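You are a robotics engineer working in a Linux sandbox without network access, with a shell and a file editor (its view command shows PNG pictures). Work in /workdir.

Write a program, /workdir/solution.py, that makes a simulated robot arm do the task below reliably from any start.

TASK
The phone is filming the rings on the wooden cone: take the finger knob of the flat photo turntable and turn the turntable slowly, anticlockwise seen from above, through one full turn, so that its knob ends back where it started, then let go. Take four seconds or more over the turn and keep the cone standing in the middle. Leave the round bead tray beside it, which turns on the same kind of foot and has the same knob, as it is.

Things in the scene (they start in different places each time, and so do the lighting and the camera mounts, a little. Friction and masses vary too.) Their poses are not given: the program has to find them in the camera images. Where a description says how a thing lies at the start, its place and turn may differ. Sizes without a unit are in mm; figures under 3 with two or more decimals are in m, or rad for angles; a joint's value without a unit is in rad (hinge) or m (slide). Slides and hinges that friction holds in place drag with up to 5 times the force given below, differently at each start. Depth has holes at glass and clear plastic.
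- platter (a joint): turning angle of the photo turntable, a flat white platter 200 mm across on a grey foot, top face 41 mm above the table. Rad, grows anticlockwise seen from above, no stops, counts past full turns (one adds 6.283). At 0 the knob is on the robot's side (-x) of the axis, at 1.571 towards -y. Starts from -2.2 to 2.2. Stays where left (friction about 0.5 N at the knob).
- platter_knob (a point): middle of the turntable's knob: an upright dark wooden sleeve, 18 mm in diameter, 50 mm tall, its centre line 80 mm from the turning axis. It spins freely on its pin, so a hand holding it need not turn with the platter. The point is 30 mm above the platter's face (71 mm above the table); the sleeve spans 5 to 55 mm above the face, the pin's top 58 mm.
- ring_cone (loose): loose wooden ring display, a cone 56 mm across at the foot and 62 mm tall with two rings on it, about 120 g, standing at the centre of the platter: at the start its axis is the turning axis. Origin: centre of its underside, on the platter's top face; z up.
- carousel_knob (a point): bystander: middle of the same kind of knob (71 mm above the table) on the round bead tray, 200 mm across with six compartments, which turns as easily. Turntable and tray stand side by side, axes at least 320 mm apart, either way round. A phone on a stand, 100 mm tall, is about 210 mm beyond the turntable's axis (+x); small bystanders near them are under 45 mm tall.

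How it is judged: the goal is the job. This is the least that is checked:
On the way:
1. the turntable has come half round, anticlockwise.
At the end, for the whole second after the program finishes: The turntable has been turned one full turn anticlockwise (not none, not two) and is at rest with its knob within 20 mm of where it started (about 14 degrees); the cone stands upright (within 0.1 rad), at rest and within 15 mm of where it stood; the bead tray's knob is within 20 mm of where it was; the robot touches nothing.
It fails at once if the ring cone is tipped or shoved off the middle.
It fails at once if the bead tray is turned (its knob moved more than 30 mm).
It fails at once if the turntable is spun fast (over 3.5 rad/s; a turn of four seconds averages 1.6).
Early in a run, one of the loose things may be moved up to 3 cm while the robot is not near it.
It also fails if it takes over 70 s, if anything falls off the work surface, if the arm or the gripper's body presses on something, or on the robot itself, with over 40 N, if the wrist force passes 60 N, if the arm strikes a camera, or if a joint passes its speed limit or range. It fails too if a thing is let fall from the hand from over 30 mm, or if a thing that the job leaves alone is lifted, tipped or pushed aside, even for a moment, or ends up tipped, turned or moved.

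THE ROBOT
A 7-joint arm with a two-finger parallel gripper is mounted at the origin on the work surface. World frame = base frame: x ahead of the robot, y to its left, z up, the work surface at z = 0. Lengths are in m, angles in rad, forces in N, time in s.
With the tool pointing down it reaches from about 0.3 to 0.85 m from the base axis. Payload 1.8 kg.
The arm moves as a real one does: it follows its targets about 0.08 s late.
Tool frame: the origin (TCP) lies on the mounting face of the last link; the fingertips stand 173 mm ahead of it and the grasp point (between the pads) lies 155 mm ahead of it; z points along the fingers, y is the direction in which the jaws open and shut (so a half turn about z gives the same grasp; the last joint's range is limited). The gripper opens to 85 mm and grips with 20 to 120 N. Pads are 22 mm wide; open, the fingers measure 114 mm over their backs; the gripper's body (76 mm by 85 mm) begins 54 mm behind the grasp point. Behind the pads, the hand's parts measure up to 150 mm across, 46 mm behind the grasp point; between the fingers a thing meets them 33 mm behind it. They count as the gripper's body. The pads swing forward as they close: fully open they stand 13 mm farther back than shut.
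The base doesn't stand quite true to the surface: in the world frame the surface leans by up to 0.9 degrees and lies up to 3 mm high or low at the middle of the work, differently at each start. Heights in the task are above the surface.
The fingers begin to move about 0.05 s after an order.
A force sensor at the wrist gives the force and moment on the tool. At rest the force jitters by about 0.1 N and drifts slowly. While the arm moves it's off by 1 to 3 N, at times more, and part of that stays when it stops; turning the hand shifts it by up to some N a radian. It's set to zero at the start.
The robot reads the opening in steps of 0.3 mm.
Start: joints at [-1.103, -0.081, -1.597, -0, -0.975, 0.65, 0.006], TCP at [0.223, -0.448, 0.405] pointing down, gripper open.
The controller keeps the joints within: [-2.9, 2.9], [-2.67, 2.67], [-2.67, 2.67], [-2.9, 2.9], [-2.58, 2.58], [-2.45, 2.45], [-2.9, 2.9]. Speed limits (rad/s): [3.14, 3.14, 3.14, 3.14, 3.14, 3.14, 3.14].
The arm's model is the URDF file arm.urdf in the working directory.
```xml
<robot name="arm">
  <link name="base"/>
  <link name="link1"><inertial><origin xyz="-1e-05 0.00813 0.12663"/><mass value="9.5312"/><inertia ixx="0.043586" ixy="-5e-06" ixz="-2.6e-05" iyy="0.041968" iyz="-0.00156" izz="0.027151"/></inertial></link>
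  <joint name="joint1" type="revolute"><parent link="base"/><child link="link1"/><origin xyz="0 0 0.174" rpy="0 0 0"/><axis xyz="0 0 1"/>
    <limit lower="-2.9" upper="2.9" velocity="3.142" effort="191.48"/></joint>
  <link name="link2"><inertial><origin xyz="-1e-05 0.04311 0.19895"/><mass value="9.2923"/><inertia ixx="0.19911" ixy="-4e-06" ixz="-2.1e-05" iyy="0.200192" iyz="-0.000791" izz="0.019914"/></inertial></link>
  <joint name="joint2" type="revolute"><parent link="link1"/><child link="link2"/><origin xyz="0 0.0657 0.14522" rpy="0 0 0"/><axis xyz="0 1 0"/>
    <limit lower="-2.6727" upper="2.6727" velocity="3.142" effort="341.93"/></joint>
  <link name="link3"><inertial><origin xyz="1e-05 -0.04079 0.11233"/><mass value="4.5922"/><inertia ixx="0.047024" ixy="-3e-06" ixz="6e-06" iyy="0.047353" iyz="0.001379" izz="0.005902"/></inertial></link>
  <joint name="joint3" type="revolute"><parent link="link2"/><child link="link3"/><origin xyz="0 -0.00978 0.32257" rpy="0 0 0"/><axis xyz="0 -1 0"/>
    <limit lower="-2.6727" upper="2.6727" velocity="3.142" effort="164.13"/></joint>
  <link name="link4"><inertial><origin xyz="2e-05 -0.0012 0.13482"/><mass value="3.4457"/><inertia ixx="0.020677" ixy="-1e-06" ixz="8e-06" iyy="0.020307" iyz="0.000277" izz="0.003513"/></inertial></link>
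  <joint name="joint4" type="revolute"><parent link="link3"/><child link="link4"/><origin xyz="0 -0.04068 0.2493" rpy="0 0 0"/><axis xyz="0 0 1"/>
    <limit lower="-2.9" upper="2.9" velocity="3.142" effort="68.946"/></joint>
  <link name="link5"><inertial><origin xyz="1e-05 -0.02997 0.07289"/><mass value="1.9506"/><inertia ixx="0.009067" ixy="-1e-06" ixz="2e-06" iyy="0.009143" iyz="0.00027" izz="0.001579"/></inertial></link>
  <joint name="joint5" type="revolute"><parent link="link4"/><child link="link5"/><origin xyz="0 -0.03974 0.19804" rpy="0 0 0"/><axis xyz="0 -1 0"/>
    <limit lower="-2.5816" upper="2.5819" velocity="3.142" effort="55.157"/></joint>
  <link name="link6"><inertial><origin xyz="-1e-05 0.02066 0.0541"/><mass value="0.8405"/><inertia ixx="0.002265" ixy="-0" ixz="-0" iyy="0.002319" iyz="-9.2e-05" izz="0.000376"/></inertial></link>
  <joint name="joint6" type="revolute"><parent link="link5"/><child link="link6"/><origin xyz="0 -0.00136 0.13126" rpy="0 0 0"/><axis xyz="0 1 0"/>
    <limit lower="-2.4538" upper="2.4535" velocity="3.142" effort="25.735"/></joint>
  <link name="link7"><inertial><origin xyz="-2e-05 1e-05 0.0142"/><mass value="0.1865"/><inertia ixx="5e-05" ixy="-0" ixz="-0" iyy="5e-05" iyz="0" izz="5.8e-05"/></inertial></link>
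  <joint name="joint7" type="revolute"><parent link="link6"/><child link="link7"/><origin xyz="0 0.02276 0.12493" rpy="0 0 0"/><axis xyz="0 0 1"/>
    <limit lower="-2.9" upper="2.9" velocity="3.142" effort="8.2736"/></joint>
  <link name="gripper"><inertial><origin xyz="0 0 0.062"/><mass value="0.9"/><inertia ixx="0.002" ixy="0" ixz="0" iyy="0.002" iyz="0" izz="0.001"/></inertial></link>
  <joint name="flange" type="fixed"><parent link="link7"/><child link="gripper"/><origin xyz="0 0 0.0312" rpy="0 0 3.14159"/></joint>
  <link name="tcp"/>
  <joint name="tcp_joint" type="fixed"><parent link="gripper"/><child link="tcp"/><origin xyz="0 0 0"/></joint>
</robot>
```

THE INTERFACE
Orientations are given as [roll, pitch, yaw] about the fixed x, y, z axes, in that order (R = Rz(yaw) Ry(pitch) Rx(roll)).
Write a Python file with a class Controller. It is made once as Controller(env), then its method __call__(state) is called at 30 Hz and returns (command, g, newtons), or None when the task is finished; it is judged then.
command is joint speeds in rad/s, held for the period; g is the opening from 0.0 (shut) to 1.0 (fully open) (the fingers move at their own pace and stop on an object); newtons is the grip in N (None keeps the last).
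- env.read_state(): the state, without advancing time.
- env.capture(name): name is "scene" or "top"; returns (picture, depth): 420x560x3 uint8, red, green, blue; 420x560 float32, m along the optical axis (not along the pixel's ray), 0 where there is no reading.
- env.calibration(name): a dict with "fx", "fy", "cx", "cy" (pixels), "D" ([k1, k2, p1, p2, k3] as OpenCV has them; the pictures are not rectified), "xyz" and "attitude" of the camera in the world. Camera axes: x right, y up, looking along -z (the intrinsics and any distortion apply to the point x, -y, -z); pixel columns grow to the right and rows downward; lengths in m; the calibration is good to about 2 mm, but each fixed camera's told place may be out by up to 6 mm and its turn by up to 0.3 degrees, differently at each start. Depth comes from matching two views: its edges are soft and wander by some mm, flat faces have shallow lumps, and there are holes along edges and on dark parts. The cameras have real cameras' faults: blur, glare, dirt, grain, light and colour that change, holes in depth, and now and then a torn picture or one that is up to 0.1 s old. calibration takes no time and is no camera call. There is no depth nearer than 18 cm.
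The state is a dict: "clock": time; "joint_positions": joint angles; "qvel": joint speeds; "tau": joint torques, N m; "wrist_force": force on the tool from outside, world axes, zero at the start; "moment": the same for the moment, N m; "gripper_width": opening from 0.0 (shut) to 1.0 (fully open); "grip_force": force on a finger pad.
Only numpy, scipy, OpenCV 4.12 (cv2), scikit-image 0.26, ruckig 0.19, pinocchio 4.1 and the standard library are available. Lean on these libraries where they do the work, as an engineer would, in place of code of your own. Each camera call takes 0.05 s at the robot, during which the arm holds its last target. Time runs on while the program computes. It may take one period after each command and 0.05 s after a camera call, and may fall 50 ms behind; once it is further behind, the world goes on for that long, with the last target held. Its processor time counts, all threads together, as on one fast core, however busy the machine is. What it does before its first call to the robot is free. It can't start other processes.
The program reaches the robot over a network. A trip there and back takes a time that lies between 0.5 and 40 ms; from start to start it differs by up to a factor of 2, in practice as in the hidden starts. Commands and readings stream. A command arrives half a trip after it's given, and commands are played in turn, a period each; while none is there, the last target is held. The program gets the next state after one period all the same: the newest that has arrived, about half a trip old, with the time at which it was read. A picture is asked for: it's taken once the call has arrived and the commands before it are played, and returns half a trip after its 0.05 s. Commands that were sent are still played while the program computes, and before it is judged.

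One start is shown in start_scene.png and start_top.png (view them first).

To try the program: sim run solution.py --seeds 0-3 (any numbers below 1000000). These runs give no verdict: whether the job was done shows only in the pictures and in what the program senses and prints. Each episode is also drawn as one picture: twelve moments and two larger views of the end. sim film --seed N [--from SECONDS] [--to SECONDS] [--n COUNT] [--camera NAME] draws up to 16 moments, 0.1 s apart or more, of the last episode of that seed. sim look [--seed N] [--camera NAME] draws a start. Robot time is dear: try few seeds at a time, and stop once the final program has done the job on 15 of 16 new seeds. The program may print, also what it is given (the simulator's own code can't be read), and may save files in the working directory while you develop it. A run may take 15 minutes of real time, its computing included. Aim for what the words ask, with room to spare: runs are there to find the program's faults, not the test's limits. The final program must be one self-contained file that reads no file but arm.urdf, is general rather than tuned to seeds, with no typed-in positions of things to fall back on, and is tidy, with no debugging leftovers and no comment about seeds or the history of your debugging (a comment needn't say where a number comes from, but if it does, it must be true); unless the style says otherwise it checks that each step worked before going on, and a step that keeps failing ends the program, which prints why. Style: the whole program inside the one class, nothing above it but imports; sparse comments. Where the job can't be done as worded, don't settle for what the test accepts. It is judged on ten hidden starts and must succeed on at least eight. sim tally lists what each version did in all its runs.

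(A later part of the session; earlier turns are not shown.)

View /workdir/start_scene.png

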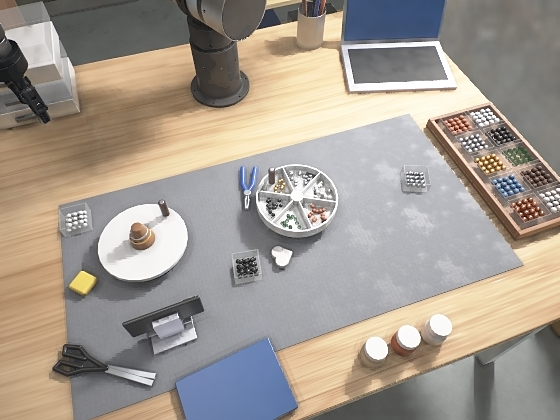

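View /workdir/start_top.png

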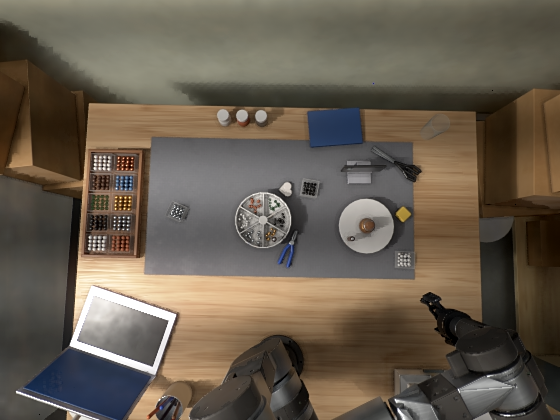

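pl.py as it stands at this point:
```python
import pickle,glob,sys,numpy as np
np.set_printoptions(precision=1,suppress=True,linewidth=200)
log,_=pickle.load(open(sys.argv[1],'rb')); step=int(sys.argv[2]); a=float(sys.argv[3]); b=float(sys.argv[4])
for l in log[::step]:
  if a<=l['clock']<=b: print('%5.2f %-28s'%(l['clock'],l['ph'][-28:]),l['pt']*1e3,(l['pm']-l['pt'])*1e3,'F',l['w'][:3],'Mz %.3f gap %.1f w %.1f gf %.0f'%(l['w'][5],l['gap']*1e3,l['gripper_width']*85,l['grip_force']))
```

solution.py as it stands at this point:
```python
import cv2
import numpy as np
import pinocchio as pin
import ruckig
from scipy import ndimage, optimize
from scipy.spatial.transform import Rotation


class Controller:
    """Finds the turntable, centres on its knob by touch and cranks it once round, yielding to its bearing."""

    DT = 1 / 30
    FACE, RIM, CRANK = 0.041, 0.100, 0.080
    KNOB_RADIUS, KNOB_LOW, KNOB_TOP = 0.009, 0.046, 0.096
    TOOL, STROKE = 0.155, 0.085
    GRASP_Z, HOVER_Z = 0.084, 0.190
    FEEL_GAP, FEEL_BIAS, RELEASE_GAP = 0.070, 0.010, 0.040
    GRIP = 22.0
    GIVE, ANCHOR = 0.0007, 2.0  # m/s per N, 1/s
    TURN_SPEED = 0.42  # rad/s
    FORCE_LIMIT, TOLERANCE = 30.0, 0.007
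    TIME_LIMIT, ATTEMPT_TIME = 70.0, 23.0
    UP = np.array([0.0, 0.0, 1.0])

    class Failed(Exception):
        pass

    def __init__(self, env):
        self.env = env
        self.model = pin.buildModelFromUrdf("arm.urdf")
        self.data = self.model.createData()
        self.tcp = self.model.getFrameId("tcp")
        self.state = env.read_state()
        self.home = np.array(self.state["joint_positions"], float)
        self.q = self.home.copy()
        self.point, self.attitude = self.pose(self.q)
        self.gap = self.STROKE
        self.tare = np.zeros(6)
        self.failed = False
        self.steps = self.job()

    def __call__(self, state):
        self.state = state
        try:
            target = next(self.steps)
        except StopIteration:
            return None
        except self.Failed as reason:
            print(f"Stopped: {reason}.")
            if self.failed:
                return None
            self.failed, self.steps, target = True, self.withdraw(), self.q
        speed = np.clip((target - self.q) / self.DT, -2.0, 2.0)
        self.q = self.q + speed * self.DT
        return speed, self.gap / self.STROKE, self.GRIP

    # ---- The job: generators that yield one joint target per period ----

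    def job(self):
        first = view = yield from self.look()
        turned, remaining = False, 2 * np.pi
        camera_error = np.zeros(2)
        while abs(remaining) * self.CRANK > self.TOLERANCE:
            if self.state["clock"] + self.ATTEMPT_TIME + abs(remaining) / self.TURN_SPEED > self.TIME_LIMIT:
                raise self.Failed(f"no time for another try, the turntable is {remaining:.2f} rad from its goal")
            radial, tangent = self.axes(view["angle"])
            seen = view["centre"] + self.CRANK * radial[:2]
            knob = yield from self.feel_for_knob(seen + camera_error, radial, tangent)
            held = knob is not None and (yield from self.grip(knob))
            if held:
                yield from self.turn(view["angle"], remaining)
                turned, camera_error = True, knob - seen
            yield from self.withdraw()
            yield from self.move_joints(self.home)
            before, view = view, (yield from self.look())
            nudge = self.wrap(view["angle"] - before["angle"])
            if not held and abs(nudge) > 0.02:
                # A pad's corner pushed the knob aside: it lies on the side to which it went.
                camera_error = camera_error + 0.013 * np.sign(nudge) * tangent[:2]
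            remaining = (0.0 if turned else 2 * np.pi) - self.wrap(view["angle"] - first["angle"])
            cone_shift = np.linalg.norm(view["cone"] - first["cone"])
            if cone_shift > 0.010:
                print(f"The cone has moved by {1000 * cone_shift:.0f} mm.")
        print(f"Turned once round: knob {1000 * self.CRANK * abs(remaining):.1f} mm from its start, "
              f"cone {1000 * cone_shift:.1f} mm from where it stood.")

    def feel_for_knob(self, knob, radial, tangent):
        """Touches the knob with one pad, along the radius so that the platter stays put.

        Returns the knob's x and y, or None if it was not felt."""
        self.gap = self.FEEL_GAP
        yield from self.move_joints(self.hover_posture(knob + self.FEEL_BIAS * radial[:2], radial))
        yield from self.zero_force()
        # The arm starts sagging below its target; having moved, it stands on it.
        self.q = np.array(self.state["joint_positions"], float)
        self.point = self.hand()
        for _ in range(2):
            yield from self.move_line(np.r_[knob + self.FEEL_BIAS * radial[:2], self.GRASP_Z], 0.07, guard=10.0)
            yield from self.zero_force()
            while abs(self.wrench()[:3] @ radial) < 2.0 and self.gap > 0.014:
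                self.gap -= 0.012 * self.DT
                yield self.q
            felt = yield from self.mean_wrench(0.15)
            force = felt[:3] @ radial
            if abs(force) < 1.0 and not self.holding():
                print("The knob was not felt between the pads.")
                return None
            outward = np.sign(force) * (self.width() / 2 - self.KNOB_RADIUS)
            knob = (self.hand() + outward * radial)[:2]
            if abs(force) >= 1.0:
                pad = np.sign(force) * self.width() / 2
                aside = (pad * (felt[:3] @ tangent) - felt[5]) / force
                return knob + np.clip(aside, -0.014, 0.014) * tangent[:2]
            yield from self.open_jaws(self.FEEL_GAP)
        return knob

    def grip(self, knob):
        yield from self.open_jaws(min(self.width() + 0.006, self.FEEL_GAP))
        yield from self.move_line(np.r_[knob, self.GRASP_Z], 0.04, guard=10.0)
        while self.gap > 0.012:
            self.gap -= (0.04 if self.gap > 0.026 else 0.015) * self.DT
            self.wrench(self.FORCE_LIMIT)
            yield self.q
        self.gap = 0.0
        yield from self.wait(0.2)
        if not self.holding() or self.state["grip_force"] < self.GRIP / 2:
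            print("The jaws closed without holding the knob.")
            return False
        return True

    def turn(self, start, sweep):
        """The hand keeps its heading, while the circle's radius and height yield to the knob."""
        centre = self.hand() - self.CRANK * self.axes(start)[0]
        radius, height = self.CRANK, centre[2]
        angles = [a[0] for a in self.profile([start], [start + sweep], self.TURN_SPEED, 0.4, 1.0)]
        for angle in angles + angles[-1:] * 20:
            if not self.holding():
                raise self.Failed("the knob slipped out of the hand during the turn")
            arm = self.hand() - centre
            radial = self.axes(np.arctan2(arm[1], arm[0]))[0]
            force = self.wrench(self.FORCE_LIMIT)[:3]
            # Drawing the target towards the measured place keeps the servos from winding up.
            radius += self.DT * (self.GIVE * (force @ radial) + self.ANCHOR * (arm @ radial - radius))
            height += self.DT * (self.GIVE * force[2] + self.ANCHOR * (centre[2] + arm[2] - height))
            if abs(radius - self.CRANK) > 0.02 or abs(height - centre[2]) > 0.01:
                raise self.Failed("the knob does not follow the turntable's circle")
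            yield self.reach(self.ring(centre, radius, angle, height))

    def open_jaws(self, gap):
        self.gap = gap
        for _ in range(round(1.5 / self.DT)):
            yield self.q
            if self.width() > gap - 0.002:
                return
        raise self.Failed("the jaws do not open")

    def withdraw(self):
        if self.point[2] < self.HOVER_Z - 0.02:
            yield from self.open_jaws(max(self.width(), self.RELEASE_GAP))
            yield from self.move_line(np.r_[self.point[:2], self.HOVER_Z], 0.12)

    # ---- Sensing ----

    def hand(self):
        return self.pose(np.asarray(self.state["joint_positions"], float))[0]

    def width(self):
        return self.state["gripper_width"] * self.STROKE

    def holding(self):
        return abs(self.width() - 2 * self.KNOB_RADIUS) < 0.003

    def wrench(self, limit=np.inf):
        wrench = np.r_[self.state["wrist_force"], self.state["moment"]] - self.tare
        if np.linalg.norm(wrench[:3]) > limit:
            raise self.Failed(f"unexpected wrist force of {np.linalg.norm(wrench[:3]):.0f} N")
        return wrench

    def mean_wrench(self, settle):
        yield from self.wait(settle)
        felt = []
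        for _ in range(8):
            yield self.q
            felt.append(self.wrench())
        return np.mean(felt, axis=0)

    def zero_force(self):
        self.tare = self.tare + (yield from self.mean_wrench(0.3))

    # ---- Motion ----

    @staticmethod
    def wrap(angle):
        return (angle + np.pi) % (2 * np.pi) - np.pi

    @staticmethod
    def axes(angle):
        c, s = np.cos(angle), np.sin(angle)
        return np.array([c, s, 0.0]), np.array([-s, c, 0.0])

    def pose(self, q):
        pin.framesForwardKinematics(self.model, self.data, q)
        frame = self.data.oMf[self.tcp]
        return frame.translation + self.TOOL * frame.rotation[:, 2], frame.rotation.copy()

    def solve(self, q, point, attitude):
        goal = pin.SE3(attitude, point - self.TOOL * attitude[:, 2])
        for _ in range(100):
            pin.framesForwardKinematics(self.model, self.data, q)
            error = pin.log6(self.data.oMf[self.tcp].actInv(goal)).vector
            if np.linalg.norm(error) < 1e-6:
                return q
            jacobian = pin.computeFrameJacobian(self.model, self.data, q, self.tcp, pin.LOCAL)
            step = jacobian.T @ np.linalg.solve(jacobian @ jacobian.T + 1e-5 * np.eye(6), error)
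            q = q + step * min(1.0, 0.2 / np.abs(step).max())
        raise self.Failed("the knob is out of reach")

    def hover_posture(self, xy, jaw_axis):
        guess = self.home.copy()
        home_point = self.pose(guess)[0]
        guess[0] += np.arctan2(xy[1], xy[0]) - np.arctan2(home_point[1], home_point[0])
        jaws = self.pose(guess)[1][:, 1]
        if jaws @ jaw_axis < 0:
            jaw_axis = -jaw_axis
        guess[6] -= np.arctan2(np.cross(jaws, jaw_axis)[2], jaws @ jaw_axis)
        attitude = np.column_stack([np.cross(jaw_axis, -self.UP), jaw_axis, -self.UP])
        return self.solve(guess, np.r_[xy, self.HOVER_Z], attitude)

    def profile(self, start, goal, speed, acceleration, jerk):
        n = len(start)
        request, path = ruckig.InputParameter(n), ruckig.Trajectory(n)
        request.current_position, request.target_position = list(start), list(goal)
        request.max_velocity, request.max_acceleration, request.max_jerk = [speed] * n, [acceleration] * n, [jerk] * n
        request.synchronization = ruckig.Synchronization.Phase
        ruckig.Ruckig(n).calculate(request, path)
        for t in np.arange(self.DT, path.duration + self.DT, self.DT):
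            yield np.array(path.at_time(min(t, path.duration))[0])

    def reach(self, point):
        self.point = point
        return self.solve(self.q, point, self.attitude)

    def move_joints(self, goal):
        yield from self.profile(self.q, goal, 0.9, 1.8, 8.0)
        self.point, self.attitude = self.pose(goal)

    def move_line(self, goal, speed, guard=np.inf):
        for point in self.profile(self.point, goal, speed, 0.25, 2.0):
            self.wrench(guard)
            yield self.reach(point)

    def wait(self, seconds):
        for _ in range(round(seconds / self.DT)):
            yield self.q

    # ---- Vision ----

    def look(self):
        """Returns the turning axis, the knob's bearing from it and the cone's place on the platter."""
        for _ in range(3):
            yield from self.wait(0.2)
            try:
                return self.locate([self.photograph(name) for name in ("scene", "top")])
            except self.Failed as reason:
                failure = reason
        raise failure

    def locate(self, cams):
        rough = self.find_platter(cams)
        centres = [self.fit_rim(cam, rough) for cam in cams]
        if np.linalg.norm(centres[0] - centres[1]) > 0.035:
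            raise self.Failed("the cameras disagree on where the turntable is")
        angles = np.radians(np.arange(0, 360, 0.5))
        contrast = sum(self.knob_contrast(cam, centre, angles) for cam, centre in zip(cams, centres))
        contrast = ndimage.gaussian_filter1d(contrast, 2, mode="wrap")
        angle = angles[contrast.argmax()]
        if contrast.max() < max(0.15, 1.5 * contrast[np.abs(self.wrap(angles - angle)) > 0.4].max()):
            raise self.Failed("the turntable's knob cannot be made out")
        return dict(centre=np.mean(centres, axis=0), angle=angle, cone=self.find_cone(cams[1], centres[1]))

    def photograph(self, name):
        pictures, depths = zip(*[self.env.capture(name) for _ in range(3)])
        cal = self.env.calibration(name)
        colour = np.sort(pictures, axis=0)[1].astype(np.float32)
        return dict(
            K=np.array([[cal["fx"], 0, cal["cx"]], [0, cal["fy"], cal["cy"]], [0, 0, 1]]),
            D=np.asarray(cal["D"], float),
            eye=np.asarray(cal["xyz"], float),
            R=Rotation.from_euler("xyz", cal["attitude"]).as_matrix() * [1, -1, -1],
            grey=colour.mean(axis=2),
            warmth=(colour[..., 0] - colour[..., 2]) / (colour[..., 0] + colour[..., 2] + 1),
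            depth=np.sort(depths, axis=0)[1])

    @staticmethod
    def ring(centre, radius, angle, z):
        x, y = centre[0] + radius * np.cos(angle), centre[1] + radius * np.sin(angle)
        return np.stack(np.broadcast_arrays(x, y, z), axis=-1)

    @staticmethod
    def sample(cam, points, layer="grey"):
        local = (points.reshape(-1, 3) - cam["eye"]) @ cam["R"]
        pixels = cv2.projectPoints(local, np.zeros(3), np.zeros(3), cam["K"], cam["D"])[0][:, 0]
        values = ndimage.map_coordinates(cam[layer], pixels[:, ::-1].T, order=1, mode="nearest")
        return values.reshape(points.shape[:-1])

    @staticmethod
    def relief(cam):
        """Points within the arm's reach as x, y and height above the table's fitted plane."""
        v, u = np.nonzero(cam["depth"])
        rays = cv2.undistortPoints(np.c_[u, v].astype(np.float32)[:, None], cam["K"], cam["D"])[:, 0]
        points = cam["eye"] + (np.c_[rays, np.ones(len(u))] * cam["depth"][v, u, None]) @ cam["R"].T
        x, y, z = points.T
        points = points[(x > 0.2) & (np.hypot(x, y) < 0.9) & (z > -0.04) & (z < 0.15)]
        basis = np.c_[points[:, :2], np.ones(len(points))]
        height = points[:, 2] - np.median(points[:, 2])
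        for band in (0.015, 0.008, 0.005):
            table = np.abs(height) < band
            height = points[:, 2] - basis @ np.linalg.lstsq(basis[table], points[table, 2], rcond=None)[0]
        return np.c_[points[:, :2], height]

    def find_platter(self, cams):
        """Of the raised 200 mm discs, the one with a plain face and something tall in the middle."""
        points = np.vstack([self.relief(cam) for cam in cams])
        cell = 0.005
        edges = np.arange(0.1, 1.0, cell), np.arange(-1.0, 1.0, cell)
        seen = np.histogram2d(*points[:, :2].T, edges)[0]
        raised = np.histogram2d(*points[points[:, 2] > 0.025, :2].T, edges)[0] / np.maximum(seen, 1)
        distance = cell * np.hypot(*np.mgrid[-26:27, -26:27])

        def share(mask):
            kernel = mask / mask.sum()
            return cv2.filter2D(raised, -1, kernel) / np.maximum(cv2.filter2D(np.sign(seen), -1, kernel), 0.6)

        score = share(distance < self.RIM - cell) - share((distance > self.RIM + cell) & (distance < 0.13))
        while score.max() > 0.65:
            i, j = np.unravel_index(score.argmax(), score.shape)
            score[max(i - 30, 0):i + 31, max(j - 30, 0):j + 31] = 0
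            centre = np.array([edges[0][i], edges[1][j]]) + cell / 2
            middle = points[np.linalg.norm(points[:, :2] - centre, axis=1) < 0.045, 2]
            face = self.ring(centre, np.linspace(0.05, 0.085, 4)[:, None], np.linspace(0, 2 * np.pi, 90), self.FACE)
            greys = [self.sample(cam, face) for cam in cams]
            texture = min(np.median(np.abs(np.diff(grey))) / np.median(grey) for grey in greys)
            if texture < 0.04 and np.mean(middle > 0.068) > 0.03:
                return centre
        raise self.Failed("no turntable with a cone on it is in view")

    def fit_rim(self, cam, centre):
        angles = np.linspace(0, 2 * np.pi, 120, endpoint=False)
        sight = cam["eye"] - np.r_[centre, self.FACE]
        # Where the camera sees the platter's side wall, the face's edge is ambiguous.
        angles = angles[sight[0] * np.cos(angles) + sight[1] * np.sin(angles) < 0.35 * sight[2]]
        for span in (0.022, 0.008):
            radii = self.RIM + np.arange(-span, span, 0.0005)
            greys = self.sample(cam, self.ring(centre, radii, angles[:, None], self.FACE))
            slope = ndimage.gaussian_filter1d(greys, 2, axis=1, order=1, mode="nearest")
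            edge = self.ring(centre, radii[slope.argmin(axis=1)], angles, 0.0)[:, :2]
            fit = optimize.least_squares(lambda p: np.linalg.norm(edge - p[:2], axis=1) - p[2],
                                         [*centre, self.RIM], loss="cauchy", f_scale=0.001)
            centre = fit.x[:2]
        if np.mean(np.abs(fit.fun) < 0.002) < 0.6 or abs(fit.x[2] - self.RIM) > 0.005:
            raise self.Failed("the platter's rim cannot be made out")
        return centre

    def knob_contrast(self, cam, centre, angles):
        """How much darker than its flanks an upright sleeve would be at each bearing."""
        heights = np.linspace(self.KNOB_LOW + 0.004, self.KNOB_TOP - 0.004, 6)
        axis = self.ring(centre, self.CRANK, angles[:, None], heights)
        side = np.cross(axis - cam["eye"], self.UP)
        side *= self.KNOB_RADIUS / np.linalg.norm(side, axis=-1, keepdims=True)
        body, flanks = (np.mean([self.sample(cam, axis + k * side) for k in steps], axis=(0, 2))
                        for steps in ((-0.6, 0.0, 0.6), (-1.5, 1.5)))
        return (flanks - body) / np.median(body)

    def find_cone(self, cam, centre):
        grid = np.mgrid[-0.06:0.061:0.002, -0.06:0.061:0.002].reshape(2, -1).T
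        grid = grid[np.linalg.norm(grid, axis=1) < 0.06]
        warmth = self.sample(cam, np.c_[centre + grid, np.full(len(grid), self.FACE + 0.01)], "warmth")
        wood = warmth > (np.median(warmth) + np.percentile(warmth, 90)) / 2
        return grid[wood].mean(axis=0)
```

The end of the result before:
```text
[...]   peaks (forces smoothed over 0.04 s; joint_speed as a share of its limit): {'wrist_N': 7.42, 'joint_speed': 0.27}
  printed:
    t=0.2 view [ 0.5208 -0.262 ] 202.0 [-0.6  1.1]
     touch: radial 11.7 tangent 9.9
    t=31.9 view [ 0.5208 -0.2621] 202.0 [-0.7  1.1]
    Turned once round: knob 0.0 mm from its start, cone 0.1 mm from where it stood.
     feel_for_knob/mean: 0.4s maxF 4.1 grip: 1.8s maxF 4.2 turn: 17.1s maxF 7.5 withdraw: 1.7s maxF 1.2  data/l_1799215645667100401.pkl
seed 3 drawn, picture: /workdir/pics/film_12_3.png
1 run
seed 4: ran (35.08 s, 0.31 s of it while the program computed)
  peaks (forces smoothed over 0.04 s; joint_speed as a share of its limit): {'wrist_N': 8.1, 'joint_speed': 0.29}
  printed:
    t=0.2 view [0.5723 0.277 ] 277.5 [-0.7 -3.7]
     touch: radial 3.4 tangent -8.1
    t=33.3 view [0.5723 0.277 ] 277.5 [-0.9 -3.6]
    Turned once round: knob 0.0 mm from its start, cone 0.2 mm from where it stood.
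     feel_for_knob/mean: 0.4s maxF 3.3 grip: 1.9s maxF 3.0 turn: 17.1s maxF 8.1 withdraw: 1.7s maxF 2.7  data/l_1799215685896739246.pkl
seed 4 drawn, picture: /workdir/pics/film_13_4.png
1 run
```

```bash
cd /workdir; python pl.py data/l_1799215685896739246.pkl 2 8 12.2; ./mkdev.sh; sim run dev.py --seeds 3-4
```

```text
 8.04 feel_for_knob/feel_for_knob  [584.  187.7  84. ] [0.2 0.3 0.4] F [ 0.3 -0.2 -0. ] Mz 0.006 gap 46.4 w 47.3 gf 0
 8.11 feel_for_knob/feel_for_knob  [584.  187.7  84. ] [0.2 0.3 0.4] F [ 0.2 -0.2  0.3] Mz 0.014 gap 45.6 w 46.7 gf 0
 8.18 feel_for_knob/feel_for_knob  [584.  187.7  84. ] [0.2 0.3 0.3] F [-0.1 -0.1  0.1] Mz 0.012 gap 44.8 w 45.7 gf 0
 8.24 feel_for_knob/feel_for_knob  [584.  187.7  84. ] [0.1 0.3 0.3] F [ 0.4 -0.2  0. ] Mz 0.005 gap 44.0 w 45.1 gf 0
 8.31 feel_for_knob/feel_for_knob  [584.  187.7  84. ] [0.2 0.3 0.4] F [ 0.4 -0.3  0.1] Mz -0.001 gap 43.2 w 44.1 gf 0
 8.38 feel_for_knob/feel_for_knob  [584.  187.7  84. ] [0.2 0.3 0.3] F [ 0.5 -0.1 -0. ] Mz 0.005 gap 42.4 w 43.4 gf 0
 8.44 feel_for_knob/feel_for_knob  [584.  187.7  84. ] [0.2 0.3 0.4] F [0.4 0.2 0.3] Mz -0.001 gap 41.6 w 42.4 gf 0
 8.51 feel_for_knob/feel_for_knob  [584.  187.7  84. ] [0.2 0.3 0.3] F [0.5 0.  0.1] Mz 0.003 gap 40.8 w 41.8 gf 0
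 8.57 feel_for_knob/feel_for_knob  [584.  187.7  84. ] [0.2 0.3 0.4] F [ 0.3 -0.1  0. ] Mz -0.001 gap 40.0 w 40.8 gf 0
 8.64 feel_for_knob/feel_for_knob  [584.  187.7  84. ] [0.1 0.3 0.4] F [ 0.5 -0.4  0.1] Mz -0.005 gap 39.2 w 40.2 gf 0
 8.71 feel_for_knob/feel_for_knob  [584.  187.7  84. ] [0.2 0.3 0.4] F [ 0.3 -0.2  0.2] Mz 0.004 gap 38.4 w 39.5 gf 0
 8.78 feel_for_knob/feel_for_knob  [584.  187.7  84. ] [0.2 0.3 0.4] F [ 0.4 -0.1  0.2] Mz 0.003 gap 37.6 w 38.5 gf 0
 8.84 feel_for_knob/feel_for_knob  [584.  187.7  84. ] [0.2 0.3 0.4] F [ 0.3 -0.2 -0. ] Mz 0.007 gap 36.8 w 37.9 gf 0
 8.91 feel_for_knob/feel_for_knob  [584.  187.7  84. ] [0.2 0.3 0.3] F [ 0.3 -0.   0.3] Mz -0.001 gap 36.0 w 36.9 gf 0
 8.97 feel_for_knob/feel_for_knob  [584.  187.7  84. ] [0.1 0.3 0.3] F [ 0.2 -0.3  0.1] Mz -0.001 gap 35.2 w 36.2 gf 0
 9.04 feel_for_knob/feel_for_knob  [584.  187.7  84. ] [0.2 0.3 0.4] F [ 0.  -0.2  0.1] Mz 0.000 gap 34.4 w 35.3 gf 0
 9.11 feel_for_knob/feel_for_knob  [584.  187.7  84. ] [0.1 0.3 0.3] F [ 0.4 -0.1  0.1] Mz 0.004 gap 33.6 w 34.6 gf 0
 9.18 feel_for_knob/feel_for_knob  [584.  187.7  84. ] [0.2 0.3 0.4] F [ 0.5 -0.1  0.1] Mz -0.004 gap 32.8 w 33.6 gf 0
 9.24 feel_for_knob/feel_for_knob  [584.  187.7  84. ] [0.2 0.3 0.4] F [0.5 0.  0.1] Mz 0.004 gap 32.0 w 33.0 gf 0
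 9.31 feel_for_knob/feel_for_knob  [584.  187.7  84. ] [0.2 0.3 0.4] F [ 0.2 -0.3  0.2] Mz 0.005 gap 31.2 w 32.0 gf 0
 9.38 feel_for_knob/feel_for_knob  [584.  187.7  84. ] [0.2 0.3 0.3] F [ 0.3 -0.1  0.4] Mz 0.003 gap 30.4 w 31.3 gf 0
 9.44 feel_for_knob/feel_for_knob  [584.  187.7  84. ] [0.3 0.6 0.4] F [0.6 0.5 0.3] Mz -0.008 gap 29.6 w 30.7 gf 0
 9.51 feel_for_knob/feel_for_knob  [584.  187.7  84. ] [0.3 0.9 0.4] F [0.2 1.3 1.3] Mz -0.020 gap 28.8 w 29.7 gf 1
 9.57 feel_for_knob/feel_for_knob  [584.  187.7  84. ] [0.4 1.3 0.6] F [0.4 2.  1. ] Mz -0.027 gap 28.0 w 29.1 gf 1
 9.64 el_for_knob/mean_wrench/wait [584.  187.7  84. ] [0.4 1.6 0.6] F [0.6 3.  1.2] Mz -0.036 gap 28.0 w 28.1 gf 2
 9.71 el_for_knob/mean_wrench/wait [584.  187.7  84. ] [0.5 1.6 0.6] F [0.7 2.7 1.2] Mz -0.042 gap 28.0 w 28.1 gf 2
 9.78 ob/feel_for_knob/mean_wrench [584.  187.7  84. ] [0.6 1.7 0.6] F [0.8 2.6 0.5] Mz -0.038 gap 28.0 w 28.1 gf 1
 9.84 ob/feel_for_knob/mean_wrench [584.  187.7  84. ] [0.6 1.6 0.6] F [0.7 2.7 1. ] Mz -0.033 gap 28.0 w 28.1 gf 1
 9.91 ob/feel_for_knob/mean_wrench [584.  187.7  84. ] [0.6 1.6 0.6] F [0.7 2.6 0.8] Mz -0.035 gap 28.0 w 28.1 gf 1
 9.97 ob/feel_for_knob/mean_wrench [584.  187.7  84. ] [0.6 1.7 0.6] F [0.7 2.7 0.9] Mz -0.032 gap 28.0 w 28.1 gf 1
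10.04 grip/open_jaws               [584.  187.7  84. ] [0.6 1.6 0.6] F [0.6 2.8 0.9] Mz -0.035 gap 34.1 w 28.1 gf 1
10.11 grip/move_line               [584.  187.7  84. ] [-0.1  0.8  0.4] F [-0.7  0.2 -0. ] Mz 0.009 gap 34.1 w 33.3 gf 0
10.18 grip/move_line               [583.7 187.9  84. ] [0.5 0.5 0.1] F [ 0.4 -0.3  0.2] Mz 0.004 gap 34.1 w 34.0 gf 0
10.24 grip/move_line               [582.5 188.7  84. ] [1.6 0.2 0.5] F [-0.   0.5  0.1] Mz -0.008 gap 34.1 w 34.0 gf 0
10.31 grip/move_line               [580.5 189.9  84. ] [ 3.3 -1.2  0.1] F [ 0.5 -0.6  0.5] Mz 0.001 gap 34.1 w 34.0 gf 0
10.38 grip/move_line               [578.3 191.3  84. ] [ 3.6 -1.8 -1.7] F [ 0.4 -0.1 -0.5] Mz 0.006 gap 34.1 w 34.0 gf 0
10.44 grip/move_line               [576.4 192.4  84. ] [ 2.5 -1.7 -2.9] F [-0.6 -0.2 -0.4] Mz 0.001 gap 34.1 w 34.0 gf 0
10.51 grip/move_line               [575.4 193.1  84. ] [ 2.2 -0.5 -1.9] F [-0.3  0.  -0.4] Mz -0.002 gap 34.1 w 34.0 gf 0
10.57 grip/move_line               [575.2 193.2  84. ] [ 1.2  0.7 -0.6] F [-0.1  0.2  0.2] Mz -0.002 gap 34.1 w 34.0 gf 0
10.64 grip                         [575.1 193.2  84. ] [0.4 1.3 0.1] F [-0.1  0.   0.1] Mz -0.004 gap 32.7 w 34.0 gf 0
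10.71 grip                         [575.1 193.2  84. ] [0.3 1.1 0.2] F [ 0.1 -0.1  0. ] Mz 0.003 gap 30.1 w 33.3 gf 0
10.78 grip                         [575.1 193.2  84. ] [0.1 1.  0.1] F [-0.  -0.4  0. ] Mz 0.000 gap 27.4 w 30.7 gf 0
10.84 grip                         [575.1 193.2  84. ] [-0.1  1.1  0.1] F [-0.  -0.2  0.1] Mz 0.001 gap 24.7 w 27.7 gf 0
10.91 grip                         [575.1 193.2  84. ] [-0.   1.   0.1] F [ 0.  -0.   0.1] Mz -0.004 gap 23.7 w 25.1 gf 0
10.97 grip                         [575.1 193.2  84. ] [-0.2  1.   0.1] F [ 0.   0.  -0.2] Mz 0.000 gap 22.7 w 23.8 gf 0
11.04 grip                         [575.1 193.2  84. ] [-0.2  1.   0.1] F [-0.3  0.1 -0. ] Mz -0.001 gap 21.7 w 22.9 gf 0
11.11 grip                         [575.1 193.2  84. ] [-0.2  0.9  0.1] F [ 0.  -0.2 -0.1] Mz 0.004 gap 20.7 w 21.9 gf 0
11.18 grip                         [575.1 193.2  84. ] [-0.2  0.8  0.1] F [0.2 0.1 0.1] Mz -0.005 gap 19.7 w 20.9 gf 0
11.24 grip                         [575.1 193.2  84. ] [-0.2  0.6  0.2] F [-0.5 -0.  -0.1] Mz -0.004 gap 18.7 w 19.9 gf 0
11.31 grip                         [575.1 193.2  84. ] [0.1 0.7 0.5] F [ 0.3  0.  -0. ] Mz -0.013 gap 17.7 w 18.9 gf 0
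11.38 grip                         [575.1 193.2  84. ] [-0.   0.6  0.5] F [-0.3  0.1  0.7] Mz -0.003 gap 16.7 w 18.0 gf 0
11.44 grip                         [575.1 193.2  84. ] [-0.   0.6  0.5] F [-0.4  0.1  1.8] Mz -0.005 gap 15.7 w 17.3 gf 21
11.51 grip                         [575.1 193.2  84. ] [-0.   0.6  0.6] F [-0.2  0.2  0.6] Mz -0.007 gap 14.7 w 17.3 gf 21
11.57 grip                         [575.1 193.2  84. ] [-0.   0.6  0.6] F [-0.5 -0.1  0.3] Mz 0.003 gap 13.7 w 17.3 gf 21
11.64 grip                         [575.1 193.2  84. ] [-0.   0.6  0.6] F [-0.2  0.1  0.7] Mz -0.009 gap 12.7 w 17.3 gf 21
11.71 grip                         [575.1 193.2  84. ] [0.  0.6 0.6] F [ 0.1 -0.1  0.7] Mz -0.009 gap 11.7 w 17.3 gf 21
11.78 grip/wait                    [575.1 193.2  84. ] [-0.   0.6  0.6] F [-0.3  0.1  0.6] Mz 0.003 gap 0.0 w 17.3 gf 21
11.84 grip/wait                    [575.1 193.2  84. ] [-0.   0.6  0.6] F [-0.3  0.5  0.8] Mz -0.004 gap 0.0 w 17.3 gf 21
11.91 grip/wait                    [575.1 193.2  84. ] [0.  0.6 0.6] F [-0.5  0.6  0.6] Mz -0.007 gap 0.0 w 17.3 gf 21
11.97 turn                         [575.2 193.8  84.6] [-0.  -0.  -0.1] F [-0.   0.5  0.5] Mz -0.002 gap 0.0 w 17.3 gf 21
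12.04 turn                         [575.2 193.8  84.6] [-0.  -0.1 -0. ] F [-0.3  0.5  0.5] Mz -0.001 gap 0.0 w 17.3 gf 21
12.11 turn                         [575.2 193.8  84.6] [-0.1 -0.1 -0.1] F [-0.4  0.4  0.7] Mz -0.002 gap 0.0 w 17.3 gf 21
12.18 turn                         [575.4 193.9  84.7] [-0.3 -0.1 -0.1] F [-0.2  0.7  0.9] Mz -0.009 gap 0.0 w 17.3 gf 21
seed 3: ran (33.09 s, 0.35 s of it while the program computed)
  peaks (forces smoothed over 0.04 s; joint_speed as a share of its limit): {'wrist_N': 7.38, 'joint_speed': 0.26}
  printed:
    t=0.2 view [ 0.5177 -0.2784] 202.0 [-0.6  1.1]
     touch: radial 3.1 tangent -2.5
    t=31.3 view [ 0.5177 -0.2784] 201.5 [-0.8  1.3]
    Turned once round: knob 0.7 mm from its start, cone 0.3 mm from where it stood.
     feel_for_knob/mean: 0.4s maxF 2.6 grip: 1.9s maxF 3.1 turn: 17.1s maxF 7.7 withdraw: 1.7s maxF 1.7  data/l_1799215731376052005.pkl
seed 4: ran (35.03 s, 0.33 s of it while the program computed)
  peaks (forces smoothed over 0.04 s; joint_speed as a share of its limit): {'wrist_N': 7.42, 'joint_speed': 0.29}
  printed:
    t=0.2 view [0.5544 0.2746] 277.5 [-0.7 -3.7]
     touch: radial 3.0 tangent 9.4
    t=33.3 view [0.5544 0.2746] 277.5 [-0.8 -3.7]
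    Turned once round: knob 0.0 mm from its start, cone 0.1 mm from where it stood.
     feel_for_knob/mean: 0.4s maxF 2.9 grip: 2.0s maxF 2.7 turn: 17.1s maxF 7.6 withdraw: 1.7s maxF 2.5  data/l_1799215733485212063.pkl
seed 3 drawn, picture: /workdir/pics/film_15_3.png
seed 4 drawn, picture: /workdir/pics/film_15_4.png
2 run
```

```bash
cd /workdir; ./mkdev.sh 0,-0.007; sim run dev.py --seeds 4; ./mkdev.sh 0,0.0115; sim run dev.py --seeds 3
```

```text
seed 4: ran (35.23 s, 0.35 s of it while the program computed)
  peaks (forces smoothed over 0.04 s; joint_speed as a share of its limit): {'wrist_N': 7.5, 'joint_speed': 0.29}
  printed:
    t=0.2 view [0.5475 0.2737] 277.5 [-0.7 -3.7]
     touch: radial 3.3 tangent 14.0
    t=33.4 view [0.5475 0.2737] 277.5 [-0.9 -3.6]
    Turned once round: knob 0.0 mm from its start, cone 0.2 mm from where it stood.
     feel_for_knob/mean: 0.4s maxF 3.2 grip: 2.1s maxF 2.3 turn: 17.1s maxF 7.6 withdraw: 1.7s maxF 2.4  data/l_1799215779706015463.pkl
seed 4 drawn, picture: /workdir/pics/film_16_4.png
1 run
seed 3: ran (33.32 s, 0.35 s of it while the program computed)
  peaks (forces smoothed over 0.04 s; joint_speed as a share of its limit): {'wrist_N': 7.38, 'joint_speed': 0.26}
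  printed:
    t=0.2 view [ 0.5221 -0.289 ] 202.0 [-0.6  1.1]
     touch: radial 4.0 tangent -9.5
    t=31.5 view [ 0.522  -0.2891] 202.0 [-0.8  1. ]
    Turned once round: knob 0.0 mm from its start, cone 0.2 mm from where it stood.
     feel_for_knob/mean: 0.4s maxF 3.0 grip: 1.9s maxF 2.7 turn: 17.1s maxF 8.0 withdraw: 1.7s maxF 1.3  data/l_1799215814401468464.pkl
seed 3 drawn, picture: /workdir/pics/film_17_3.png
1 run
```

```bash
cd /workdir; python - <<'E'
s=open('solution.py').read()
s=s.replace('''            cone_shift = np.linalg.norm(view["cone"] - first["cone"])
            if cone_shift > 0.010:
                print(f"The cone has moved by {1000 * cone_shift:.0f} mm.")
''','''        cone_shift = np.linalg.norm(view["cone"] - first["cone"])
        if cone_shift > 0.015:
            raise self.Failed(f"the turn is made, but the cone has moved by {1000 * cone_shift:.0f} mm")
''')
s=s.replace('''            seen = view["centre"]''','''            if np.linalg.norm(view["cone"] - self.CRANK * radial[:2]) < 0.06:
                raise self.Failed("the cone stands too near the knob for a finger to pass")
            seen = view["centre"]''')
open('solution.py','w').write(s)
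E
./mkdev.sh 0,-0.009; sim run dev.py --seeds 4; sed -n 1,165p solution.py
```

```text
seed 4: ran (35.34 s, 0.33 s of it while the program computed)
  peaks (forces smoothed over 0.04 s; joint_speed as a share of its limit): {'wrist_N': 7.29, 'joint_speed': 0.29}
  printed:
    t=0.2 view [0.5455 0.2734] 277.5 [-0.7 -3.7]
     touch: radial 4.2 tangent 13.7
    t=33.6 view [0.5456 0.2734] 277.5 [-0.7 -3.6]
    Turned once round: knob 0.0 mm from its start, cone 0.1 mm from where it stood.
     feel_for_knob/mean: 0.4s maxF 3.4 grip: 2.0s maxF 3.3 turn: 17.1s maxF 7.6 withdraw: 1.7s maxF 2.5  data/l_1799215871562230921.pkl
seed 4 drawn, picture: /workdir/pics/film_18_4.png
1 run
import cv2
import numpy as np
import pinocchio as pin
import ruckig
from scipy import ndimage, optimize
from scipy.spatial.transform import Rotation


class Controller:
    """Finds the turntable, centres on its knob by touch and cranks it once round, yielding to its bearing."""

    DT = 1 / 30
    FACE, RIM, CRANK = 0.041, 0.100, 0.080
    KNOB_RADIUS, KNOB_LOW, KNOB_TOP = 0.009, 0.046, 0.096
    TOOL, STROKE = 0.155, 0.085
    GRASP_Z, HOVER_Z = 0.084, 0.190
    FEEL_GAP, FEEL_BIAS, RELEASE_GAP = 0.070, 0.010, 0.040
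    GRIP = 22.0
    GIVE, ANCHOR = 0.0007, 2.0  # m/s per N, 1/s
    TURN_SPEED = 0.42  # rad/s
    FORCE_LIMIT, TOLERANCE = 30.0, 0.007
    TIME_LIMIT, ATTEMPT_TIME = 70.0, 23.0
    UP = np.array([0.0, 0.0, 1.0])

    class Failed(Exception):
        pass

    def __init__(self, env):
        self.env = env
        self.model = pin.buildModelFromUrdf("arm.urdf")
        self.data = self.model.createData()
        self.tcp = self.model.getFrameId("tcp")
        self.state = env.read_state()
        self.home = np.array(self.state["joint_positions"], float)
        self.q = self.home.copy()
        self.point, self.attitude = self.pose(self.q)
        self.gap = self.STROKE
        self.tare = np.zeros(6)
        self.failed = False
        self.steps = self.job()

    def __call__(self, state):
        self.state = state
        try:
            target = next(self.steps)
        except StopIteration:
            return None
        except self.Failed as reason:
            print(f"Stopped: {reason}.")
            if self.failed:
                return None
            self.failed, self.steps, target = True, self.withdraw(), self.q
        speed = np.clip((target - self.q) / self.DT, -2.0, 2.0)
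        self.q = self.q + speed * self.DT
        return speed, self.gap / self.STROKE, self.GRIP

    # ---- The job: generators that yield one joint target per period ----

    def job(self):
        first = view = yield from self.look()
        turned, remaining = False, 2 * np.pi
        camera_error = np.zeros(2)
        while abs(remaining) * self.CRANK > self.TOLERANCE:
            if self.state["clock"] + self.ATTEMPT_TIME + abs(remaining) / self.TURN_SPEED > self.TIME_LIMIT:
                raise self.Failed(f"no time for another try, the turntable is {remaining:.2f} rad from its goal")
            radial, tangent = self.axes(view["angle"])
            if np.linalg.norm(view["cone"] - self.CRANK * radial[:2]) < 0.06:
                raise self.Failed("the cone stands too near the knob for a finger to pass")
            seen = view["centre"] + self.CRANK * radial[:2]
            knob = yield from self.feel_for_knob(seen + camera_error, radial, tangent)
            held = knob is not None and (yield from self.grip(knob))
            if held:
                yield from self.turn(view["angle"], remaining)
                turned, camera_error = True, knob - seen
            yield from self.withdraw()
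            yield from self.move_joints(self.home)
            before, view = view, (yield from self.look())
            nudge = self.wrap(view["angle"] - before["angle"])
            if not held and abs(nudge) > 0.02:
                # A pad's corner pushed the knob aside: it lies on the side to which it went.
                camera_error = camera_error + 0.013 * np.sign(nudge) * tangent[:2]
            remaining = (0.0 if turned else 2 * np.pi) - self.wrap(view["angle"] - first["angle"])
        cone_shift = np.linalg.norm(view["cone"] - first["cone"])
        if cone_shift > 0.015:
            raise self.Failed(f"the turn is made, but the cone has moved by {1000 * cone_shift:.0f} mm")
        print(f"Turned once round: knob {1000 * self.CRANK * abs(remaining):.1f} mm from its start, "
              f"cone {1000 * cone_shift:.1f} mm from where it stood.")

    def feel_for_knob(self, knob, radial, tangent):
        """Touches the knob with one pad, along the radius so that the platter stays put.

        Returns the knob's x and y, or None if it was not felt."""
        self.gap = self.FEEL_GAP
        yield from self.move_joints(self.hover_posture(knob + self.FEEL_BIAS * radial[:2], radial))
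        yield from self.zero_force()
        # The arm starts sagging below its target; having moved, it stands on it.
        self.q = np.array(self.state["joint_positions"], float)
        self.point = self.hand()
        for _ in range(2):
            yield from self.move_line(np.r_[knob + self.FEEL_BIAS * radial[:2], self.GRASP_Z], 0.07, guard=10.0)
            yield from self.zero_force()
            while abs(self.wrench()[:3] @ radial) < 2.0 and self.gap > 0.014:
                self.gap -= 0.012 * self.DT
                yield self.q
            felt = yield from self.mean_wrench(0.15)
            force = felt[:3] @ radial
            if abs(force) < 1.0 and not self.holding():
                print("The knob was not felt between the pads.")
                return None
            outward = np.sign(force) * (self.width() / 2 - self.KNOB_RADIUS)
            knob = (self.hand() + outward * radial)[:2]
            if abs(force) >= 1.0:
                pad = np.sign(force) * self.width() / 2
                aside = (pad * (felt[:3] @ tangent) - felt[5]) / force
                return knob + np.clip(aside, -0.014, 0.014) * tangent[:2]
            yield from self.open_jaws(self.FEEL_GAP)
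        return knob

    def grip(self, knob):
        yield from self.open_jaws(min(self.width() + 0.006, self.FEEL_GAP))
        yield from self.move_line(np.r_[knob, self.GRASP_Z], 0.04, guard=10.0)
        while self.gap > 0.012:
            self.gap -= (0.04 if self.gap > 0.026 else 0.015) * self.DT
            self.wrench(self.FORCE_LIMIT)
            yield self.q
        self.gap = 0.0
        yield from self.wait(0.2)
        if not self.holding() or self.state["grip_force"] < self.GRIP / 2:
            print("The jaws closed without holding the knob.")
            return False
        return True

    def turn(self, start, sweep):
        """The hand keeps its heading, while the circle's radius and height yield to the knob."""
        centre = self.hand() - self.CRANK * self.axes(start)[0]
        radius, height = self.CRANK, centre[2]
        angles = [a[0] for a in self.profile([start], [start + sweep], self.TURN_SPEED, 0.4, 1.0)]
        for angle in angles + angles[-1:] * 20:
            if not self.holding():
                raise self.Failed("the knob slipped out of the hand during the turn")
            arm = self.hand() - centre
            radial = self.axes(np.arctan2(arm[1], arm[0]))[0]
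            force = self.wrench(self.FORCE_LIMIT)[:3]
            # Drawing the target towards the measured place keeps the servos from winding up.
            radius += self.DT * (self.GIVE * (force @ radial) + self.ANCHOR * (arm @ radial - radius))
            height += self.DT * (self.GIVE * force[2] + self.ANCHOR * (centre[2] + arm[2] - height))
            if abs(radius - self.CRANK) > 0.02 or abs(height - centre[2]) > 0.01:
                raise self.Failed("the knob does not follow the turntable's circle")
            yield self.reach(self.ring(centre, radius, angle, height))

    def open_jaws(self, gap):
        self.gap = gap
        for _ in range(round(1.5 / self.DT)):
            yield self.q
            if self.width() > gap - 0.002:
                return
        raise self.Failed("the jaws do not open")

    def withdraw(self):
        if self.point[2] < self.HOVER_Z - 0.02:
            yield from self.open_jaws(max(self.width(), self.RELEASE_GAP))
            yield from self.move_line(np.r_[self.point[:2], self.HOVER_Z], 0.12)

    # ---- Sensing ----
```

```bash
cd /workdir; python pl.py data/l_1799215871562230921.pkl 3 9 12.2; ./mkdev.sh 0,-0.0125; sim run dev.py --seeds 4
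```

```text
 9.07 feel_for_knob/feel_for_knob  [557.2 184.2  84. ] [0.  0.3 0. ] F [ 0.3 -0.2  0.1] Mz 0.010 gap 34.4 w 35.3 gf 0
 9.17 feel_for_knob/feel_for_knob  [557.2 184.2  84. ] [0.  0.3 0.1] F [ 0.1 -0.2  0.4] Mz 0.000 gap 33.2 w 34.3 gf 0
 9.27 feel_for_knob/feel_for_knob  [557.2 184.2  84. ] [-0.   0.4  0. ] F [ 0.2 -0.1  0.1] Mz -0.006 gap 32.0 w 33.0 gf 0
 9.37 feel_for_knob/feel_for_knob  [557.2 184.2  84. ] [0.  0.4 0.1] F [ 0.2 -0.2  0.2] Mz -0.002 gap 30.8 w 31.7 gf 0
 9.47 feel_for_knob/feel_for_knob  [557.2 184.2  84. ] [0.  0.3 0.1] F [ 0.2 -0.2 -0.1] Mz 0.011 gap 29.6 w 30.7 gf 0
 9.57 feel_for_knob/feel_for_knob  [557.2 184.2  84. ] [-0.   0.4  0.1] F [-0.4  0.2  0.7] Mz 0.021 gap 28.4 w 29.4 gf 0
 9.67 feel_for_knob/feel_for_knob  [557.2 184.2  84. ] [-0.2  0.9  0.1] F [-0.5  1.4  1.6] Mz 0.030 gap 27.2 w 28.1 gf 1
 9.77 el_for_knob/mean_wrench/wait [557.2 184.2  84. ] [-0.4  1.3  0.2] F [-1.6  2.1  2. ] Mz 0.053 gap 26.4 w 27.1 gf 2
 9.87 el_for_knob/mean_wrench/wait [557.2 184.2  84. ] [-0.5  1.6  0.2] F [-1.1  1.7  2.3] Mz 0.049 gap 26.4 w 26.4 gf 1
 9.97 ob/feel_for_knob/mean_wrench [557.2 184.2  84. ] [-0.5  1.5  0.2] F [-1.   1.6  2.1] Mz 0.045 gap 26.4 w 26.4 gf 1
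10.07 ob/feel_for_knob/mean_wrench [557.2 184.2  84. ] [-0.5  1.6  0.2] F [-1.4  1.7  1.8] Mz 0.051 gap 26.4 w 26.4 gf 1
10.17 grip/open_jaws               [557.2 184.2  84. ] [-0.5  1.6  0.2] F [-1.3  1.9  2. ] Mz 0.051 gap 32.4 w 26.4 gf 1
10.27 grip/move_line               [557.3 184.2  84. ] [-0.1  1.1  0.1] F [0.2 0.5 0. ] Mz 0.001 gap 32.4 w 31.7 gf 0
10.37 grip/move_line               [558.  184.7  84. ] [-1.1  0.7  0. ] F [-0.1  0.1 -0.1] Mz 0.006 gap 32.4 w 32.3 gf 0
10.47 grip/move_line               [560.9 186.4  84. ] [-3.7 -1.3 -0.2] F [-0.  -0.6  0.8] Mz 0.002 gap 32.4 w 32.3 gf 0
10.57 grip/move_line               [564.9 188.7  84. ] [-7.5 -2.9 -3. ] F [-0.2 -0.1 -0.7] Mz 0.005 gap 32.4 w 32.3 gf 0
10.67 grip/move_line               [568.4 190.8  84. ] [-6.2 -2.5 -2.6] F [-0.1 -0.4  0.1] Mz 0.006 gap 32.4 w 32.3 gf 0
10.77 grip/move_line               [570.  191.7  84. ] [-2.4 -0.6 -1.2] F [ 0.2 -0.4 -0. ] Mz 0.004 gap 32.4 w 32.3 gf 0
10.87 grip/move_line               [570.1 191.8  84. ] [-0.7  0.4 -0.9] F [-0.2  0.1  0.3] Mz -0.012 gap 32.4 w 32.3 gf 0
10.97 grip                         [570.1 191.8  84. ] [-0.6  0.5 -0.6] F [ 0.1 -0.1  0.3] Mz -0.001 gap 28.4 w 31.7 gf 0
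11.07 grip                         [570.1 191.8  84. ] [-0.7  0.5 -0.7] F [0.1 0.1 0.3] Mz 0.005 gap 25.3 w 27.7 gf 0
11.17 grip                         [570.1 191.8  84. ] [-0.6  0.5 -0.7] F [-0.1 -0.2  0.3] Mz -0.002 gap 23.8 w 24.8 gf 0
11.27 grip                         [570.1 191.8  84. ] [-0.6  0.5 -0.6] F [0.1 0.  0.2] Mz -0.000 gap 22.3 w 23.5 gf 0
11.37 grip                         [570.1 191.8  84. ] [-0.8  0.5 -0.7] F [-0.3  0.1  0.2] Mz -0.006 gap 20.8 w 21.9 gf 0
11.47 grip                         [570.1 191.8  84. ] [-0.5  0.6 -0.4] F [-0.1 -0.1  0.4] Mz 0.004 gap 19.3 w 20.6 gf 0
11.57 grip                         [570.1 191.8  84. ] [-0.4  0.7 -0.3] F [-0.5  1.1  0.3] Mz -0.007 gap 17.8 w 18.9 gf 1
11.67 grip                         [570.1 191.8  84. ] [-0.1  1.3 -0.1] F [-0.2  2.6  0.7] Mz 0.000 gap 16.3 w 17.6 gf 10
11.77 grip                         [570.1 191.8  84. ] [-0.2  1.3 -0.2] F [-0.5  2.1  0.3] Mz 0.003 gap 14.8 w 17.3 gf 21
11.87 grip                         [570.1 191.8  84. ] [-0.1  1.2 -0.1] F [-0.4  2.6  0.3] Mz 0.005 gap 13.3 w 17.3 gf 21
11.97 grip                         [570.1 191.8  84. ] [-0.2  1.3 -0.1] F [-0.7  2.6  0.2] Mz 0.001 gap 11.8 w 17.3 gf 21
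12.07 grip/wait                    [570.1 191.8  84. ] [-0.1  1.2 -0.1] F [-0.6  3.3  0.3] Mz 0.001 gap 0.0 w 17.3 gf 21
12.17 grip/wait                    [570.1 191.8  84. ] [-0.1  1.2 -0.1] F [-0.4  3.1  0.3] Mz 0.001 gap 0.0 w 17.3 gf 21
seed 4: ran (47.72 s, 0.6 s of it while the program computed)
  peaks (forces smoothed over 0.04 s; joint_speed as a share of its limit): {'wrist_N': 3.53, 'joint_speed': 0.29}
  printed:
    t=0.2 view [0.542 0.273] 277.5 [-0.7 -3.7]
    The knob was not felt between the pads.
    t=15.5 view [0.542  0.2729] 278.0 [-0.7 -3.5]
    The knob was not felt between the pads.
    t=30.8 view [0.5419 0.273 ] 279.0 [-0.5 -3.4]
    The knob was not felt between the pads.
    t=46.0 view [0.542 0.273] 280.5 [-1.  -3.6]
    Stopped: no time for another try, the turntable is 6.23 rad from its goal.
     feel_for_knob/mean: 1.2s maxF 3.7 withdraw: 5.2s maxF 3.8  data/l_1799215944213840005.pkl
seed 4 drawn, picture: /workdir/pics/film_19_4.png
1 run
```

```bash
cd /workdir; python pl.py data/l_1799215944213840005.pkl 3 9.3 12.2
```

```text
 9.38 feel_for_knob/feel_for_knob  [553.8 183.7  84. ] [ 0.   0.3 -0. ] F [ 0.3 -0.   0.4] Mz 0.001 gap 30.8 w 31.7 gf 0
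 9.47 feel_for_knob/feel_for_knob  [553.8 183.7  84. ] [0.  0.3 0. ] F [ 0.3 -0.2  0.2] Mz 0.002 gap 29.6 w 30.7 gf 0
 9.57 feel_for_knob/feel_for_knob  [553.8 183.7  84. ] [ 0.   0.4 -0. ] F [ 0.3 -0.3  0.3] Mz 0.003 gap 28.4 w 29.4 gf 0
 9.68 feel_for_knob/feel_for_knob  [553.8 183.7  84. ] [ 0.   0.3 -0. ] F [ 0.3 -0.1  0.2] Mz 0.001 gap 27.2 w 28.1 gf 0
 9.78 feel_for_knob/feel_for_knob  [553.8 183.7  84. ] [ 0.   0.3 -0. ] F [ 0.3 -0.3  0.1] Mz 0.000 gap 26.0 w 27.1 gf 0
 9.88 feel_for_knob/feel_for_knob  [553.8 183.7  84. ] [ 0.   0.3 -0. ] F [0.1 0.1 0.2] Mz -0.007 gap 24.8 w 25.8 gf 0
 9.97 feel_for_knob/feel_for_knob  [553.8 183.7  84. ] [ 0.   0.3 -0. ] F [ 0.3 -0.1  0.4] Mz 0.007 gap 23.6 w 24.5 gf 0
10.07 feel_for_knob/feel_for_knob  [553.8 183.7  84. ] [-0.2  0.4 -0. ] F [-0.6  0.3  0.9] Mz 0.023 gap 22.4 w 23.5 gf 0
10.18 feel_for_knob/feel_for_knob  [553.8 183.7  84. ] [-0.4  0.4  0. ] F [-1.5  0.5  2. ] Mz 0.031 gap 21.2 w 22.2 gf 1
10.28 feel_for_knob/feel_for_knob  [553.8 183.7  84. ] [-0.6  0.6  0. ] F [-2.5  1.   2.5] Mz 0.031 gap 20.0 w 20.9 gf 1
10.38 feel_for_knob/feel_for_knob  [553.8 183.7  84. ] [-0.6  0.6  0.1] F [-2.4  0.7  2.7] Mz 0.032 gap 18.8 w 19.6 gf 1
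10.47 feel_for_knob/feel_for_knob  [553.8 183.7  84. ] [-0.7  0.6  0.1] F [-2.6  0.5  2.8] Mz 0.022 gap 17.6 w 18.6 gf 1
10.57 feel_for_knob/feel_for_knob  [553.8 183.7  84. ] [-0.7  0.5  0.1] F [-2.4  0.4  3. ] Mz 0.018 gap 16.4 w 17.3 gf 1
10.68 feel_for_knob/feel_for_knob  [553.8 183.7  84. ] [-0.7  0.5  0.1] F [-2.   0.   2.6] Mz 0.020 gap 15.2 w 16.0 gf 1
10.78 feel_for_knob/feel_for_knob  [553.8 183.7  84. ] [-0.7  0.4  0. ] F [-2.3 -0.2  2.7] Mz 0.017 gap 14.0 w 15.0 gf 1
10.88 el_for_knob/mean_wrench/wait [553.8 183.7  84. ] [-0.7  0.4  0.1] F [-2.3 -0.1  2.6] Mz 0.009 gap 13.6 w 13.7 gf 1
10.97 ob/feel_for_knob/mean_wrench [553.8 183.7  84. ] [-0.7  0.4  0.1] F [-2.3 -0.2  2.5] Mz 0.014 gap 13.6 w 13.7 gf 1
11.07 ob/feel_for_knob/mean_wrench [553.8 183.7  84. ] [-0.7  0.4  0. ] F [-2.  -0.2  2.8] Mz 0.017 gap 13.6 w 13.7 gf 1
11.18 ob/feel_for_knob/mean_wrench [553.8 183.7  84. ] [-0.7  0.4  0.1] F [-2.1 -0.1  2.8] Mz 0.008 gap 13.6 w 13.7 gf 1
11.28 withdraw/open_jaws           [553.8 183.7  84. ] [-0.7  0.4  0.1] F [-2.3 -0.1  3. ] Mz 0.020 gap 40.0 w 13.7 gf 1
11.38 withdraw/open_jaws           [553.8 183.7  84. ] [ 0.2  0.5 -0. ] F [0.3 0.4 0.4] Mz -0.007 gap 40.0 w 24.5 gf 0
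11.47 withdraw/move_line           [553.8 183.7  84. ] [ 0.1  0.6 -0. ] F [0.5 0.4 0.3] Mz -0.006 gap 40.0 w 38.8 gf 0
11.57 withdraw/move_line           [553.8 183.7  84.8] [ 0.   0.5 -0.8] F [-0.1 -0.1 -0.2] Mz 0.003 gap 40.0 w 40.2 gf 0
11.68 withdraw/move_line           [553.8 183.7  87.8] [ 0.   0.6 -3.8] F [ 0.2 -0.1  0.1] Mz -0.000 gap 40.0 w 40.2 gf 0
11.78 withdraw/move_line           [553.8 183.7  93.3] [-0.2  0.5 -9.3] F [ 0.7  0.2 -0.5] Mz 0.004 gap 40.0 w 40.2 gf 0
11.88 withdraw/move_line           [553.8 183.7 101.4] [ -3.1  -0.5 -14.2] F [-1.1 -0.8 -0.3] Mz 0.002 gap 40.0 w 40.2 gf 0
11.97 withdraw/move_line           [553.8 183.7 111.8] [ -2.5  -0.3 -15.2] F [ 1.1 -0.1 -0.2] Mz 0.000 gap 40.0 w 40.2 gf 0
12.07 withdraw/move_line           [553.8 183.7 123.7] [ -0.6   0.3 -14. ] F [0.3 0.1 0.3] Mz 0.003 gap 40.0 w 40.2 gf 0
12.18 withdraw/move_line           [553.8 183.7 135.7] [ -0.1   0.5 -13. ] F [-0.2  0.2  0.4] Mz -0.006 gap 40.0 w 40.2 gf 0
```

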